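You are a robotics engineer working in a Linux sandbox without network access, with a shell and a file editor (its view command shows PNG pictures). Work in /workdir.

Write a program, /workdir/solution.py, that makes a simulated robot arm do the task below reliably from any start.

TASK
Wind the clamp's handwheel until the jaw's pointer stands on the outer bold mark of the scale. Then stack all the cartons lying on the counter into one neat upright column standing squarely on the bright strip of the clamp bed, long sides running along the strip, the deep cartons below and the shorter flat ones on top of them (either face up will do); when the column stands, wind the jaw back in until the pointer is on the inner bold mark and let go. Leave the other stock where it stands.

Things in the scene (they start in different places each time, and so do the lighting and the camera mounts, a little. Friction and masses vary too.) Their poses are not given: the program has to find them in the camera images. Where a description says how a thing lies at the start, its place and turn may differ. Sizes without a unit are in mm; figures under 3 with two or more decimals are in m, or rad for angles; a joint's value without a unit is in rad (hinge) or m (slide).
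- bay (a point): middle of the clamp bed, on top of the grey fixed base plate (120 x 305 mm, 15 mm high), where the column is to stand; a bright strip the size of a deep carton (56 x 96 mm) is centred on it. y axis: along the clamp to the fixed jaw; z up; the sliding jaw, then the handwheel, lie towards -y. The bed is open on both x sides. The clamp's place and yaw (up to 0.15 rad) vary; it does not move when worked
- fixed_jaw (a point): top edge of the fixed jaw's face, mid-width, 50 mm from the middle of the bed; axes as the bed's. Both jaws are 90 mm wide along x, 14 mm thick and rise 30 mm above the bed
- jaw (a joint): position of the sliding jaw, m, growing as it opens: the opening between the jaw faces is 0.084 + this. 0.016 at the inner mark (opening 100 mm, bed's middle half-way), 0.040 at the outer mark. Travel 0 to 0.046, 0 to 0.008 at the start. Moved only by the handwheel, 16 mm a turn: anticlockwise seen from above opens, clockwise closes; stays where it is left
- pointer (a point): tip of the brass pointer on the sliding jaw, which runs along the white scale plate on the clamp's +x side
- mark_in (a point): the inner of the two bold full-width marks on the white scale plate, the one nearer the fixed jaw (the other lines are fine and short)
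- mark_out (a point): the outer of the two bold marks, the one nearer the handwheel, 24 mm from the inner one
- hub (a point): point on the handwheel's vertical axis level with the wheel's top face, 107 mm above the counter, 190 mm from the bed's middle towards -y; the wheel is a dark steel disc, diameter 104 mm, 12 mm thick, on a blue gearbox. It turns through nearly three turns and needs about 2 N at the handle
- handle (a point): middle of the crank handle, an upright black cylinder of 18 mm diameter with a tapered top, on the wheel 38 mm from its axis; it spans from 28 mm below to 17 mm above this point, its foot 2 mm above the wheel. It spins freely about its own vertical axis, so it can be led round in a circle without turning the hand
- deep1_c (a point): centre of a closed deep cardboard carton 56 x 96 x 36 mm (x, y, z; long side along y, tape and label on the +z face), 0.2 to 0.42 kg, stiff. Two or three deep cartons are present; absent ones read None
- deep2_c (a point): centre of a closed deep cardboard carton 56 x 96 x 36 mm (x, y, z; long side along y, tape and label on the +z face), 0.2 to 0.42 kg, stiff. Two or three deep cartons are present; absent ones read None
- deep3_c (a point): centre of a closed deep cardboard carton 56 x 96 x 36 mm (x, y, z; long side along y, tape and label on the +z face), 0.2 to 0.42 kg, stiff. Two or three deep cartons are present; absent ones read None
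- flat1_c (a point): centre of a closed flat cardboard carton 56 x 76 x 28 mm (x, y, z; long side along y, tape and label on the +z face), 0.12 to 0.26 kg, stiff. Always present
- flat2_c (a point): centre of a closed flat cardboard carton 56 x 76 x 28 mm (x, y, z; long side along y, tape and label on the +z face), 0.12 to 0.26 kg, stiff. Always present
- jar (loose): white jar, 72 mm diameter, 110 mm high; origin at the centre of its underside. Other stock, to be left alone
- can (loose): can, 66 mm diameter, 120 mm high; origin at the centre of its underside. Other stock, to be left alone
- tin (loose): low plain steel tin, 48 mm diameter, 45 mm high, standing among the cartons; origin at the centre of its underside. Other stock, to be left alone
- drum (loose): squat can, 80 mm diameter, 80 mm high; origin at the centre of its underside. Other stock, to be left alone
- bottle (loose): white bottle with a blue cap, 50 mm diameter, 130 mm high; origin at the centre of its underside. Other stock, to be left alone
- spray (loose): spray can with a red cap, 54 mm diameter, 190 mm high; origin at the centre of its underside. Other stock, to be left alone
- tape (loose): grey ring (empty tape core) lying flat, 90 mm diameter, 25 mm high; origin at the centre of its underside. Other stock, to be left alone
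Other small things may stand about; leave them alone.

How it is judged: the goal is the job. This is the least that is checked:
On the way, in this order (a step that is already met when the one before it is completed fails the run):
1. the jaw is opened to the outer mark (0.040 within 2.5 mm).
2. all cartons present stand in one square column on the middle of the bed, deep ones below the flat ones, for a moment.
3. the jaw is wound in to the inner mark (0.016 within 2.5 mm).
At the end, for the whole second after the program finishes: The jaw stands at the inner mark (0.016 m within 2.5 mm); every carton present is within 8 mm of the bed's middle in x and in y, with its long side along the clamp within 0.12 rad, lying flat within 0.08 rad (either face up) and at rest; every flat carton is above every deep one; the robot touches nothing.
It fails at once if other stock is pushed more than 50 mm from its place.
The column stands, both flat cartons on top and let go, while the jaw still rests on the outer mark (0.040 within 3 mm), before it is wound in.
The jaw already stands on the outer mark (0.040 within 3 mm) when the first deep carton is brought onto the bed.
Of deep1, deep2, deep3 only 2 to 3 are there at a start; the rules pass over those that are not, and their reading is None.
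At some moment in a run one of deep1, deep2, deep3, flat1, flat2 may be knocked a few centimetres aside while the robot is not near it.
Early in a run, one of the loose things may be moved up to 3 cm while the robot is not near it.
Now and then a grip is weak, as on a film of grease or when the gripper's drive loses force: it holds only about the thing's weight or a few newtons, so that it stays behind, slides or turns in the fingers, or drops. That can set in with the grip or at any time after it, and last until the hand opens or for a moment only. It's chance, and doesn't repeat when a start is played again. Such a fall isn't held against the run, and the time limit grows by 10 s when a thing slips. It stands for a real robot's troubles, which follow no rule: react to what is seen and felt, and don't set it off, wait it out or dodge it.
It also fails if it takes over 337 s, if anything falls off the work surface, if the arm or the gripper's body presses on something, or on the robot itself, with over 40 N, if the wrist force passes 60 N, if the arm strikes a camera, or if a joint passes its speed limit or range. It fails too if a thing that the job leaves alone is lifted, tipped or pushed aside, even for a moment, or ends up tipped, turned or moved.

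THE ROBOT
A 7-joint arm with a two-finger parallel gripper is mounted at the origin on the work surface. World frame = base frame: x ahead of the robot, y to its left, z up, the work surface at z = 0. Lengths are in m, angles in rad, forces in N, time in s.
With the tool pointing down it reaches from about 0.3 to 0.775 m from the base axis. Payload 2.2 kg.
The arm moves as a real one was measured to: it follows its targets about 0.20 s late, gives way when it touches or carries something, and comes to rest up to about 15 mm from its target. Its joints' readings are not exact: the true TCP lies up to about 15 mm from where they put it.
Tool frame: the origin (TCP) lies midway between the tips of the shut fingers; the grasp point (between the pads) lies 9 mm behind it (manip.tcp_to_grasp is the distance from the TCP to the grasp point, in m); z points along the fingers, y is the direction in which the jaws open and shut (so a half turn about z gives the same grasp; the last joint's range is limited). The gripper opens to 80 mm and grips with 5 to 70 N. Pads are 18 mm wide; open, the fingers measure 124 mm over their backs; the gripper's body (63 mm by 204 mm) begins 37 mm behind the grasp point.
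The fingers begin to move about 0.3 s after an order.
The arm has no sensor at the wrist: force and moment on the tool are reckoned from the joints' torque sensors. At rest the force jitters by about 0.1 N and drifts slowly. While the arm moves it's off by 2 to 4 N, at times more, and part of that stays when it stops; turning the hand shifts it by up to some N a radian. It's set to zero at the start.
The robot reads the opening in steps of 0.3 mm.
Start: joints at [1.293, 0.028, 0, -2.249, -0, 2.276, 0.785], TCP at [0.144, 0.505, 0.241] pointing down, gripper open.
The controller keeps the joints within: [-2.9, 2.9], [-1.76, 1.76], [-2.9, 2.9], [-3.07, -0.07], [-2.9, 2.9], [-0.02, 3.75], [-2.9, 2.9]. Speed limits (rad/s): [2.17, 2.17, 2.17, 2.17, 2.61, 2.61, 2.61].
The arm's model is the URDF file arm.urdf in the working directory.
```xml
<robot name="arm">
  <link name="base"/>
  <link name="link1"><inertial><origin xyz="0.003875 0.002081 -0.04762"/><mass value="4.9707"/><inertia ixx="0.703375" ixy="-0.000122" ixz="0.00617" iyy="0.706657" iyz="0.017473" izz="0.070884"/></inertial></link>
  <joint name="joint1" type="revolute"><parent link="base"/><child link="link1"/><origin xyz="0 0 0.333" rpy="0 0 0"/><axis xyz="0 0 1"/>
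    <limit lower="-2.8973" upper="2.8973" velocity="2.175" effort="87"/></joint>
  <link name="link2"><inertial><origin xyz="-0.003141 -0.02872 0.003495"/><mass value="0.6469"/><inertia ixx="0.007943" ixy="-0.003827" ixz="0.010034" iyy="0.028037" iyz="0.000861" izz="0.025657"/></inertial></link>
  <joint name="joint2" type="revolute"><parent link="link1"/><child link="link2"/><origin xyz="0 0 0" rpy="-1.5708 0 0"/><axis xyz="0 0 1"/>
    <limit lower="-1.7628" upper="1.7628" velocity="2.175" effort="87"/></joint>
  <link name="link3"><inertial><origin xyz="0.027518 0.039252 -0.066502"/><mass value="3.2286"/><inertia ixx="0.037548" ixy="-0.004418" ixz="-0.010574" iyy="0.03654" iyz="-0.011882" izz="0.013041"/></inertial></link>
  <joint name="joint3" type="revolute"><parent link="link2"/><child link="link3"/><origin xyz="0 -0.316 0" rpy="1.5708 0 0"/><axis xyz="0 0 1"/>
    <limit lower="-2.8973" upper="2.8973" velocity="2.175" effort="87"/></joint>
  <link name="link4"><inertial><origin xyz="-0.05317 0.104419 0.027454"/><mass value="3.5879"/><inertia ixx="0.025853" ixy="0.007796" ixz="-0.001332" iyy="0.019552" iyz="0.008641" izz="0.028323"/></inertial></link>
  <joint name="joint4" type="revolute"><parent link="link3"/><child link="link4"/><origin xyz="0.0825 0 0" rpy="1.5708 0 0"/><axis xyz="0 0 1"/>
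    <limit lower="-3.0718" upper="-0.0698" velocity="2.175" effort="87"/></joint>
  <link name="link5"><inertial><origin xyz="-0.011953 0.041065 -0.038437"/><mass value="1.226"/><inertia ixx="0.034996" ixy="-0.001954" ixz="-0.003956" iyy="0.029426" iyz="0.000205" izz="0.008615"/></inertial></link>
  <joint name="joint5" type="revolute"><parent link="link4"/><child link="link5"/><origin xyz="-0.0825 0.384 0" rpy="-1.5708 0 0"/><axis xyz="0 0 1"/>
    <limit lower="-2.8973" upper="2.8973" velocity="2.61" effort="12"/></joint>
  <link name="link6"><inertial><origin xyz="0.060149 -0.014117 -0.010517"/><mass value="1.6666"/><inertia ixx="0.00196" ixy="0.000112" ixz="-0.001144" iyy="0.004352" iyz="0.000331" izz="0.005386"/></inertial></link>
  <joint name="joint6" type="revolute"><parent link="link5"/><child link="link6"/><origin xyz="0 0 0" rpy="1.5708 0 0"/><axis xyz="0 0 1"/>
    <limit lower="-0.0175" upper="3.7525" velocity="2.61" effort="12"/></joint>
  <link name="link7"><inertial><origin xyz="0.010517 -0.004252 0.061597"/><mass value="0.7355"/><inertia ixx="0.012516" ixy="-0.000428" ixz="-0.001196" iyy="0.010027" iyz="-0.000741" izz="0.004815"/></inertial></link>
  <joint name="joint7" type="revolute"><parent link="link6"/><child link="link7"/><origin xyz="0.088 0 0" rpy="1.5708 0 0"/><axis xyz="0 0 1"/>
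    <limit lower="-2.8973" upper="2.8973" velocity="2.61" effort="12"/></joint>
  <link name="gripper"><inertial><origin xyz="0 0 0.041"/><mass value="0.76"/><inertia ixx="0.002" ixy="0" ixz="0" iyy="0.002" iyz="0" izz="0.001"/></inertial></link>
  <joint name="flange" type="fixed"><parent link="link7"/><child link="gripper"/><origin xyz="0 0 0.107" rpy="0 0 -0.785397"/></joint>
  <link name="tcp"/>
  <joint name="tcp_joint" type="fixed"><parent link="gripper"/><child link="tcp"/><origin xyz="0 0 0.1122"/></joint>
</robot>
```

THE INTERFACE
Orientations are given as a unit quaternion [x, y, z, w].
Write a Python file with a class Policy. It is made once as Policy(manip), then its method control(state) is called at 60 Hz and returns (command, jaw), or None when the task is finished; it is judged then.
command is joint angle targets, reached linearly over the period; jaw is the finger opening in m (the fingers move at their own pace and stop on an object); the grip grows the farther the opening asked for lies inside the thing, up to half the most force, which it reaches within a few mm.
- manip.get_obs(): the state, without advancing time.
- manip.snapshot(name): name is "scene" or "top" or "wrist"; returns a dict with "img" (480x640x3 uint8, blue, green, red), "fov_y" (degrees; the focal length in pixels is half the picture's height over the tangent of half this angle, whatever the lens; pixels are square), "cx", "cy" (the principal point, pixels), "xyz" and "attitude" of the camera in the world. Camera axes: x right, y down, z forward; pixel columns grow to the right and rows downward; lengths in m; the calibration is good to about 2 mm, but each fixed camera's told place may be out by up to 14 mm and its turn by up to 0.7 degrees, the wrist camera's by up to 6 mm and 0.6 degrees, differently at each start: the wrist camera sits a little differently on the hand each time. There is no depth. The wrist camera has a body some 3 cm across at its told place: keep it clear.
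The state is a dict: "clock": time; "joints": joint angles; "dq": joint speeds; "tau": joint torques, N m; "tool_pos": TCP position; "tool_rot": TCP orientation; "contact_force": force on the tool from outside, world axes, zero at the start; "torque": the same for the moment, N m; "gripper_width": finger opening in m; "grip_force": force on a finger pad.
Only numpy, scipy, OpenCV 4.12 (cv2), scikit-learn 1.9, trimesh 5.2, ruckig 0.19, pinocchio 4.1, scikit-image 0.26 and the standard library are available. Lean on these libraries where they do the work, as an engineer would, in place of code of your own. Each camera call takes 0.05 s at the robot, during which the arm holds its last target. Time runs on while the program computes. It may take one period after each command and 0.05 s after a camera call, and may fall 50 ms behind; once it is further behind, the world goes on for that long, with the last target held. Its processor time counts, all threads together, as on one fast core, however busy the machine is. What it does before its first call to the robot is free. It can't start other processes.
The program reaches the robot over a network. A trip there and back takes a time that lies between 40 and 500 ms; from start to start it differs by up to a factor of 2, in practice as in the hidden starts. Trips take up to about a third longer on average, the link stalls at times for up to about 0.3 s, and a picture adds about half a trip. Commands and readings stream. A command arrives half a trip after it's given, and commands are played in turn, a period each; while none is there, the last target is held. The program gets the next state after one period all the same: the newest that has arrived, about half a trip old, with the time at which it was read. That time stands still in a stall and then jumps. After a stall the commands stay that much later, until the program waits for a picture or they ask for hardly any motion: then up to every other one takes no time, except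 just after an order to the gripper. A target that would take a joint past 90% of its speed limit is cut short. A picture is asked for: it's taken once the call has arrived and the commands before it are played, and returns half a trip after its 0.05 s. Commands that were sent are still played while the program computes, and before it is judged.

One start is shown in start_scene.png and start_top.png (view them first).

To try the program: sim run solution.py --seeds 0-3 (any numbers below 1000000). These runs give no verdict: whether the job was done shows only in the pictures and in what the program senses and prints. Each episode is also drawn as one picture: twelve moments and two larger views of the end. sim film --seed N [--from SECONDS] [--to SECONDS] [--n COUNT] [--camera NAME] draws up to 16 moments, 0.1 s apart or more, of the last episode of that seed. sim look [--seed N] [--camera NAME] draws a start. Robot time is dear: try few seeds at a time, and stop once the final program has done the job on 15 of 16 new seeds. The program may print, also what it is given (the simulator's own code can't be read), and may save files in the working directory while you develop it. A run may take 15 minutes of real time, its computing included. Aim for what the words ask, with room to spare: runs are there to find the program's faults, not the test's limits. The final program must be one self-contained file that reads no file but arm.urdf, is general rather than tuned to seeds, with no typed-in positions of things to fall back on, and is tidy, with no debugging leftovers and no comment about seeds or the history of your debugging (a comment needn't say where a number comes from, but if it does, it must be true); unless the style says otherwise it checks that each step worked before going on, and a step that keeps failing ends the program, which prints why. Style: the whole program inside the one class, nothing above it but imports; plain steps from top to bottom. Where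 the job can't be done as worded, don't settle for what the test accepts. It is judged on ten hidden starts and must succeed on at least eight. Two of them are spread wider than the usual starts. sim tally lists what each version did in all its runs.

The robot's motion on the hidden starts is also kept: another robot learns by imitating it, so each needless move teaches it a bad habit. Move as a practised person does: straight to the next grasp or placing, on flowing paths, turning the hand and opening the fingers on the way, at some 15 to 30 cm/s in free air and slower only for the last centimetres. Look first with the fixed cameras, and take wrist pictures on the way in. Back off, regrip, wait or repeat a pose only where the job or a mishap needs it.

View /workdir/start_scene.png

View /workdir/start_top.png

```bash
cd /workdir; ls -la; cat arm.urdf | head -5; sim --help; sim run --help; sim look --help; sim film --help; nproc; which python python3
```

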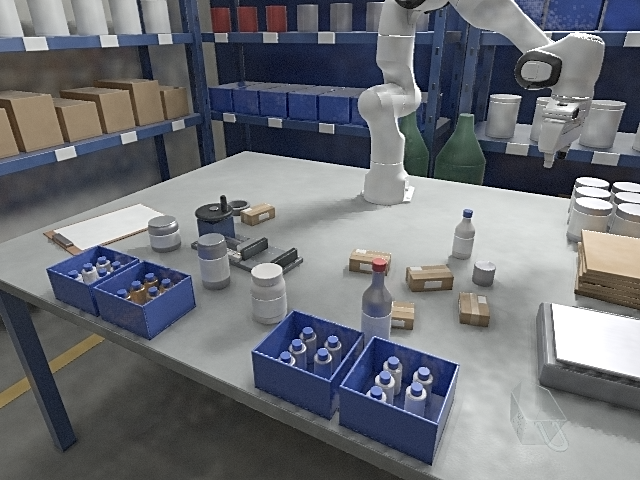

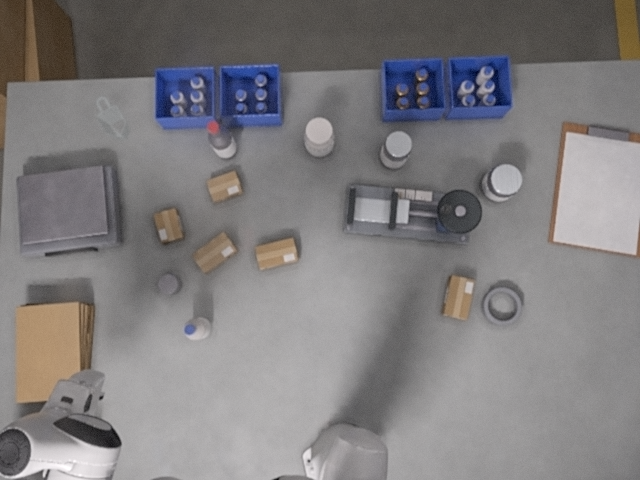

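```text
total 880
drwxr-xr-x  3 agent agent   4096 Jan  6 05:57 .
drwxr-xr-x 23 root  root    4096 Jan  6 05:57 ..
-rw-r--r--  1 agent agent   3571 Jan  1  1970 arm.urdf
drwxr-xr-x  2 agent agent   4096 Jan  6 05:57 pics
-rw-r--r--  1 agent agent 477389 Jan  1  1970 start_scene.png
-rw-r--r--  1 agent agent 404823 Jan  1  1970 start_top.png
<robot name="arm">
  <link name="base"/>
  <link name="link1"><inertial><origin xyz="0.003875 0.002081 -0.04762"/><mass value="4.9707"/><inertia ixx="0.703375" ixy="-0.000122" ixz="0.00617" iyy="0.706657" iyz="0.017473" izz="0.070884"/></inertial></link>
  <joint name="joint1" type="revolute"><parent link="base"/><child link="link1"/><origin xyz="0 0 0.333" rpy="0 0 0"/><axis xyz="0 0 1"/>
    <limit lower="-2.8973" upper="2.8973" velocity="2.175" effort="87"/></joint>
usage: sim [-h] {run,look,film,tally} ...

positional arguments:
  {run,look,film,tally}

options:
  -h, --help            show this help message and exit
usage: sim run [-h] [--seeds SEEDS] [--film] program

positional arguments:
  program

options:
  -h, --help     show this help message and exit
  --seeds SEEDS
  --film
usage: sim look [-h] [--seed SEED] [--camera CAMERA]

options:
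  -h, --help       show this help message and exit
  --seed SEED
  --camera CAMERA
usage: sim film [-h] [--seed SEED] [--from START] [--to STOP] [--n N]
                [--camera CAMERA]

options:
  -h, --help       show this help message and exit
  --seed SEED
  --from START
  --to STOP
  --n N
  --camera CAMERA
4
/bin/python
/bin/python3
```

```bash
cd /workdir; ls pics; sim tally; for s in 0 1 2 3 4 5; do sim look --seed $s --camera top; done; sim look --seed 0 --camera wrist; sim look --seed 0; ls pics
```

```text
no runs yet
picture: /workdir/pics/look_1.png
picture: /workdir/pics/look_2.png
picture: /workdir/pics/look_3.png
picture: /workdir/pics/look_4.png
picture: /workdir/pics/look_5.png
picture: /workdir/pics/look_6.png
picture: /workdir/pics/look_7.png
picture: /workdir/pics/look_8.png
look_1.png
look_2.png
look_3.png
look_4.png
look_5.png
look_6.png
look_7.png
look_8.png
```

```bash
cd /workdir; python -c "
import cv2,numpy as np
im=[cv2.imread(f'pics/look_{i}.png') for i in range(1,9)]
print([i.shape for i in im])
cv2.imwrite('m.png',np.vstack([np.hstack(im[0:3]),np.hstack(im[3:6])]))"
```

View /workdir/m.png

View /workdir/pics/look_7.png

```text
[(480, 640, 3), (480, 640, 3), (480, 640, 3), (480, 640, 3), (480, 640, 3), (480, 640, 3), (480, 640, 3), (480, 640, 3)]
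```

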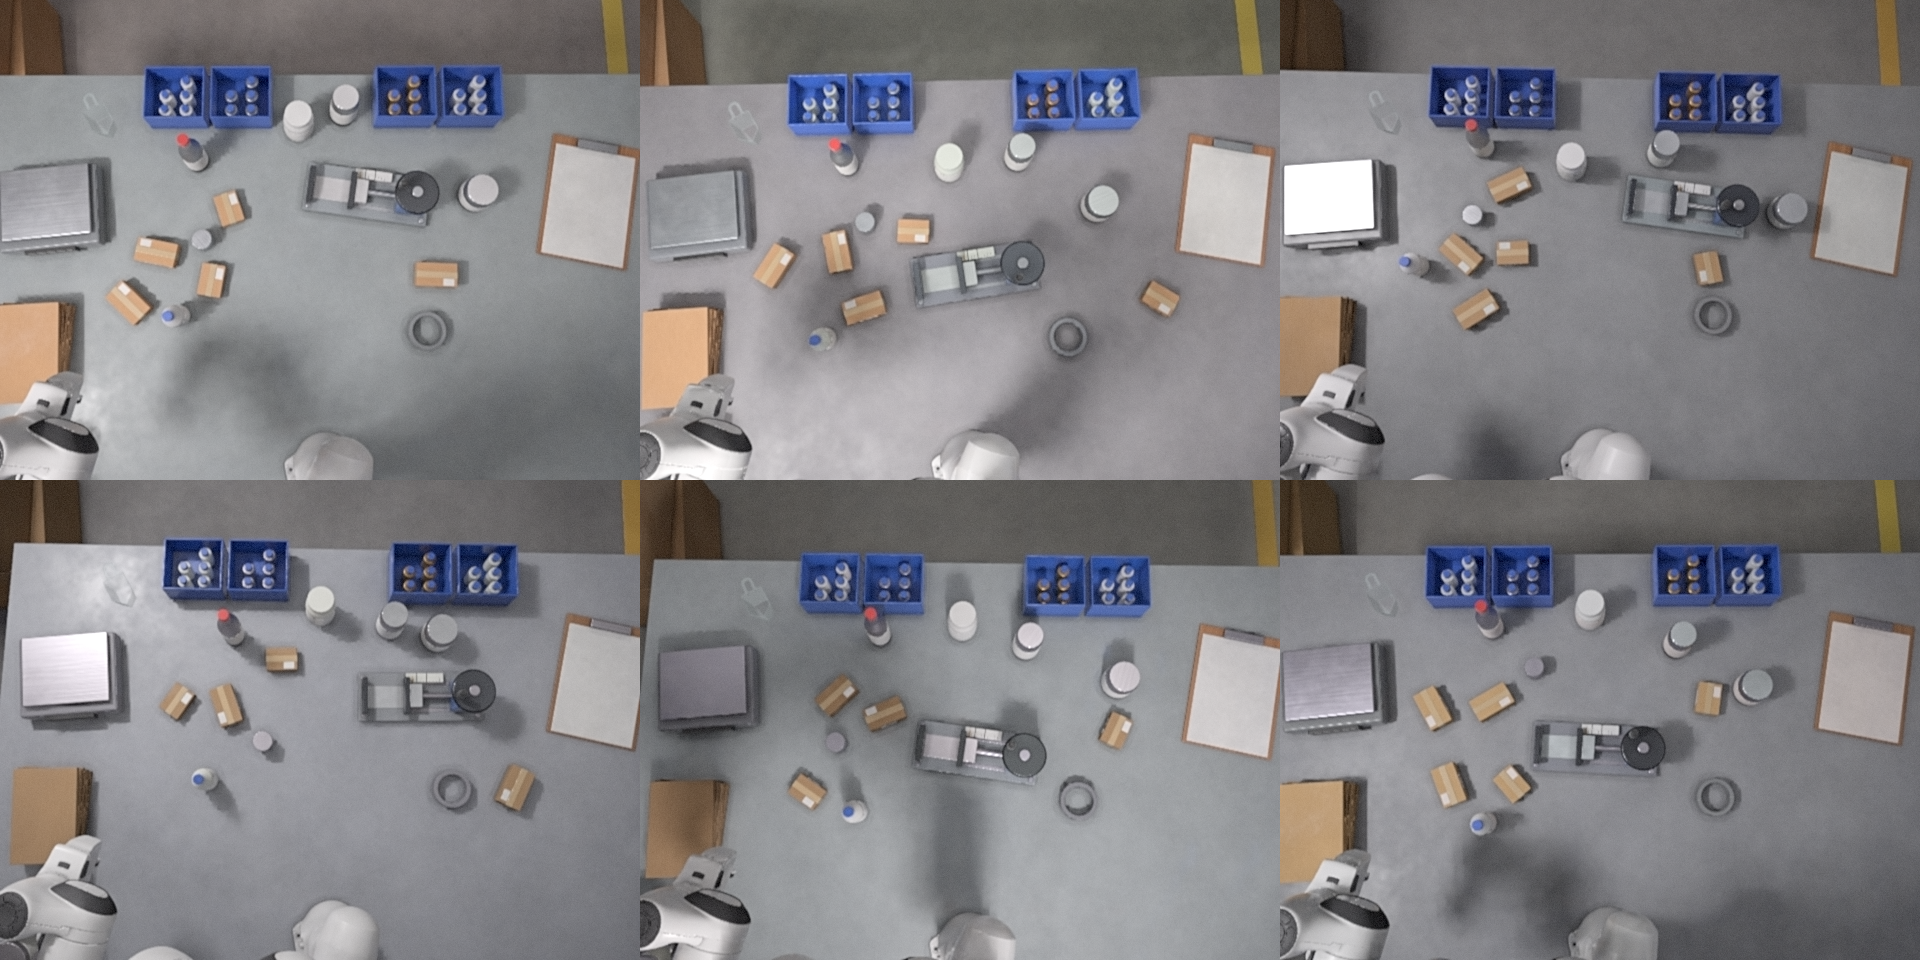

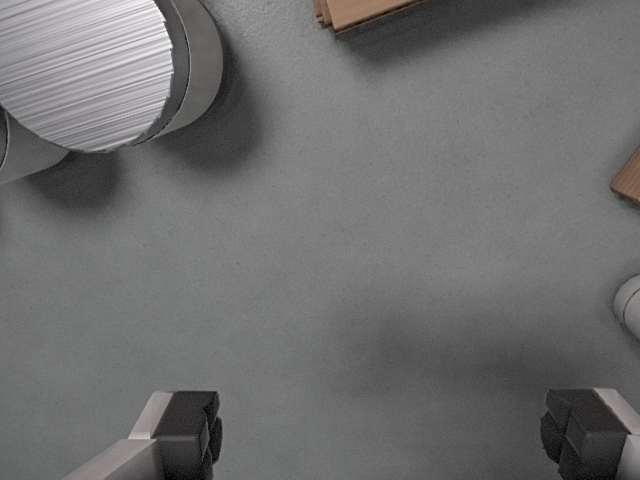

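```bash
cd /workdir; mkdir -p data; cat > probe0.py <<'E'
import numpy as np, pickle, time, os
from scipy.spatial.transform import Rotation as R
class Policy:
    def __init__(s,m): s.m=m; s.g=s.run()
    def control(s,st):
        s.st=st
        return next(s.g,None)
    def run(s):
        q=np.array(s.st['joints']); print(s.st, s.m.tcp_to_grasp)
        d={}
        for n in ['top','scene','wrist']:
            d[n]=s.m.snapshot(n); print(n,{k:v for k,v in d[n].items() if k!='img'}, s.m.get_obs()['clock'])
        d['st']=s.m.get_obs()
        T=R.from_quat(d['st']['tool_rot'])
        print('cam in tool',T.inv().apply(np.array(d['wrist']['xyz'])-d['st']['tool_pos']),(T.inv()*R.from_quat(d['wrist']['attitude'])).as_matrix().round(4))
        pickle.dump(d,open('data/p0_%d.pkl'%(int(abs(d['top']['xyz'][0])*1e6)),'wb'))
        for i in range(5):
            yield q,0.08
            print(s.st['clock'])
E
sim run probe0.py --seeds 0-2; ls data
```

```text
seed 0: ran (1.8 s)
  peaks (forces smoothed over 0.04 s; joint_speed as a share of its limit): {'wrist_N': 0.03, 'joint_speed': 0.0}
  printed:
    {'clock': 0.0, 'joints': array([ 1.29289142e+00,  2.83698259e-02,  1.15938252e-04, -2.24881970e+00,
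           -1.69642693e-07,  2.27624031e+00,  7.85415742e-01]), 'dq': array([-0.00182349, -0.00102826, -0.00153488,  0.0002501 ,  0.00085757,
            0.00226468,  0.00039767]), 'tau': array([-2.07435471e-02, -2.94121383e+01,  4.54343035e-02,  2.08738108e+01,
            4.70056101e-01,  2.28100398e+00,  6.47440424e-02]), 'tool_pos': array([0.14393885, 0.50476266, 0.24075542]), 'tool_rot': array([ 7.98200389e-01,  6.02391827e-01, -3.79779595e-04,  2.84646800e-04]), 'contact_force': array([0., 0., 0.]), 'torque': array([-0.00284448, -0.00183991, -0.00427855]), 'grip_force': 0.0, 'gripper_width': 0.080388} 0.0088
    top {'fov_y': 46.18716104889734, 'cx': 308.58184925843614, 'cy': 232.07992625173438, 'xyz': array([0.35323041, 0.04069502, 1.3765363 ]), 'attitude': array([-0.70071495,  0.70985005, -0.05116209,  0.04993904])} 0.1
    scene {'fov_y': 58.645918335787414, 'cx': 320.61880275343526, 'cy': 233.54500176292353, 'xyz': array([1.33025523, 0.47374519, 0.57950596]), 'attitude': array([ 0.43868163,  0.73385268, -0.44086797, -0.27322903])} 0.2167
    wrist {'fov_y': 56.342459497157975, 'cx': 328.4659308249218, 'cy': 241.67425148181522, 'xyz': array([0.15490102, 0.57970502, 0.33282066]), 'attitude': array([ 0.97481807, -0.13657284, -0.02421832,  0.1746169 ])} 0.3583
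    cam in tool [ 0.07498536 -0.01001049 -0.0921436 ] [[-5.000e-04 -9.382e-01 -3.462e-01]
     [ 1.000e+00 -6.000e-04  3.000e-04]
     [-5.000e-04 -3.462e-01  9.382e-01]]
    0.375
    0.3917
    0.4083
    0.425
    0.4417
seed 1: ran (1.92 s)
  peaks (forces smoothed over 0.04 s; joint_speed as a share of its limit): {'wrist_N': 0.03, 'joint_speed': 0.0}
  printed:
    {'clock': 0.0, 'joints': array([ 1.29290150e+00,  2.83790679e-02,  1.01874552e-04, -2.24882974e+00,
            2.67909838e-06,  2.27626698e+00,  7.85395809e-01]), 'dq': array([-0.00156045, -0.00036024,  0.00189695,  0.00180622,  0.00108336,
            0.00089931,  0.00091301]), 'tau': array([-1.78304842e-02, -2.93904623e+01,  5.58547251e-02,  2.08996136e+01,
            4.89364766e-01,  2.28932907e+00,  6.44046552e-02]), 'tool_pos': array([0.14394085, 0.50476305, 0.24074856]), 'tool_rot': array([ 7.98196140e-01,  6.02397460e-01, -3.77365154e-04,  2.81708828e-04]), 'contact_force': array([0., 0., 0.]), 'torque': array([ 0.00422212, -0.00966001,  0.00285801]), 'grip_force': 0.0, 'gripper_width': 0.080388} 0.0088
    top {'fov_y': 46.18716104889734, 'cx': 308.58184925843614, 'cy': 232.07992625173438, 'xyz': array([0.32583017, 0.05428744, 1.39124374]), 'attitude': array([-0.69783701,  0.71223332, -0.0506901 ,  0.05637134])} 0.1333
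    scene {'fov_y': 58.645918335787414, 'cx': 320.61880275343526, 'cy': 233.54500176292353, 'xyz': array([1.33650957, 0.4546682 , 0.5334697 ]), 'attitude': array([ 0.4466179 ,  0.72338763, -0.44478564, -0.28179519])} 0.3083
    wrist {'fov_y': 56.342459497157975, 'cx': 328.4659308249218, 'cy': 241.67425148181522, 'xyz': array([0.1549003 , 0.5797048 , 0.33281671]), 'attitude': array([ 0.97481808, -0.1365727 , -0.02421825,  0.17461697])} 0.4583
    cam in tool [ 0.07498843 -0.01001723 -0.09214435] [[-5.000e-04 -9.382e-01 -3.462e-01]
     [ 1.000e+00 -6.000e-04  3.000e-04]
     [-5.000e-04 -3.461e-01  9.382e-01]]
    0.475
    0.4917
    0.5083
    0.5333
    0.55
seed 2: ran (1.91 s)
  peaks (forces smoothed over 0.04 s; joint_speed as a share of its limit): {'wrist_N': 0.03, 'joint_speed': 0.0}
  printed:
    {'clock': 0.0, 'joints': array([ 1.29291507e+00,  2.83794130e-02,  1.08360480e-04, -2.24882064e+00,
           -8.29257160e-06,  2.27627507e+00,  7.85402530e-01]), 'dq': array([ 1.09658422e-03,  3.57447486e-04,  1.03279952e-03, -1.06125530e-03,
            8.61305736e-04, -1.85025907e-05,  3.56978654e-04]), 'tau': array([-2.11345896e-02, -2.94103584e+01,  2.34582969e-02,  2.08735743e+01,
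            4.75994460e-01,  2.28247510e+00,  4.12980704e-02]), 'tool_pos': array([0.14393336, 0.50477084, 0.24075303]), 'tool_rot': array([ 7.98189983e-01,  6.02405626e-01, -3.68180032e-04,  2.79899484e-04]), 'contact_force': array([0., 0., 0.]), 'torque': array([ 0.00106333,  0.00554744, -0.00302134]), 'grip_force': 0.0, 'gripper_width': 0.080388} 0.0088
    top {'fov_y': 46.18716104889734, 'cx': 308.58184925843614, 'cy': 232.07992625173438, 'xyz': array([0.34427271, 0.0674169 , 1.40549114]), 'attitude': array([ 0.71026868, -0.69978859,  0.06088429, -0.04590683])} 0.2167
    scene {'fov_y': 58.645918335787414, 'cx': 320.61880275343526, 'cy': 233.54500176292353, 'xyz': array([1.34699997, 0.48634794, 0.55734347]), 'attitude': array([ 0.44254356,  0.72904995, -0.45130116, -0.2626188 ])} 0.3417
    wrist {'fov_y': 56.342459497157975, 'cx': 328.4659308249218, 'cy': 241.67425148181522, 'xyz': array([0.15490161, 0.5797087 , 0.33281225]), 'attitude': array([ 0.97481811, -0.13657275, -0.02421824,  0.17461677])} 0.4667
    cam in tool [ 0.07499206 -0.01001428 -0.09214023] [[-5.000e-04 -9.382e-01 -3.462e-01]
     [ 1.000e+00 -6.000e-04  3.000e-04]
     [-5.000e-04 -3.462e-01  9.382e-01]]
    0.4833
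    0.5
    0.5167
    0.5333
    0.55
seed 0 drawn, picture: /workdir/pics/film_3_0.png
seed 1 drawn, picture: /workdir/pics/film_3_1.png
seed 2 drawn, picture: /workdir/pics/film_3_2.png
3 run
p0_325830.pkl
p0_344272.pkl
p0_353230.pkl
```

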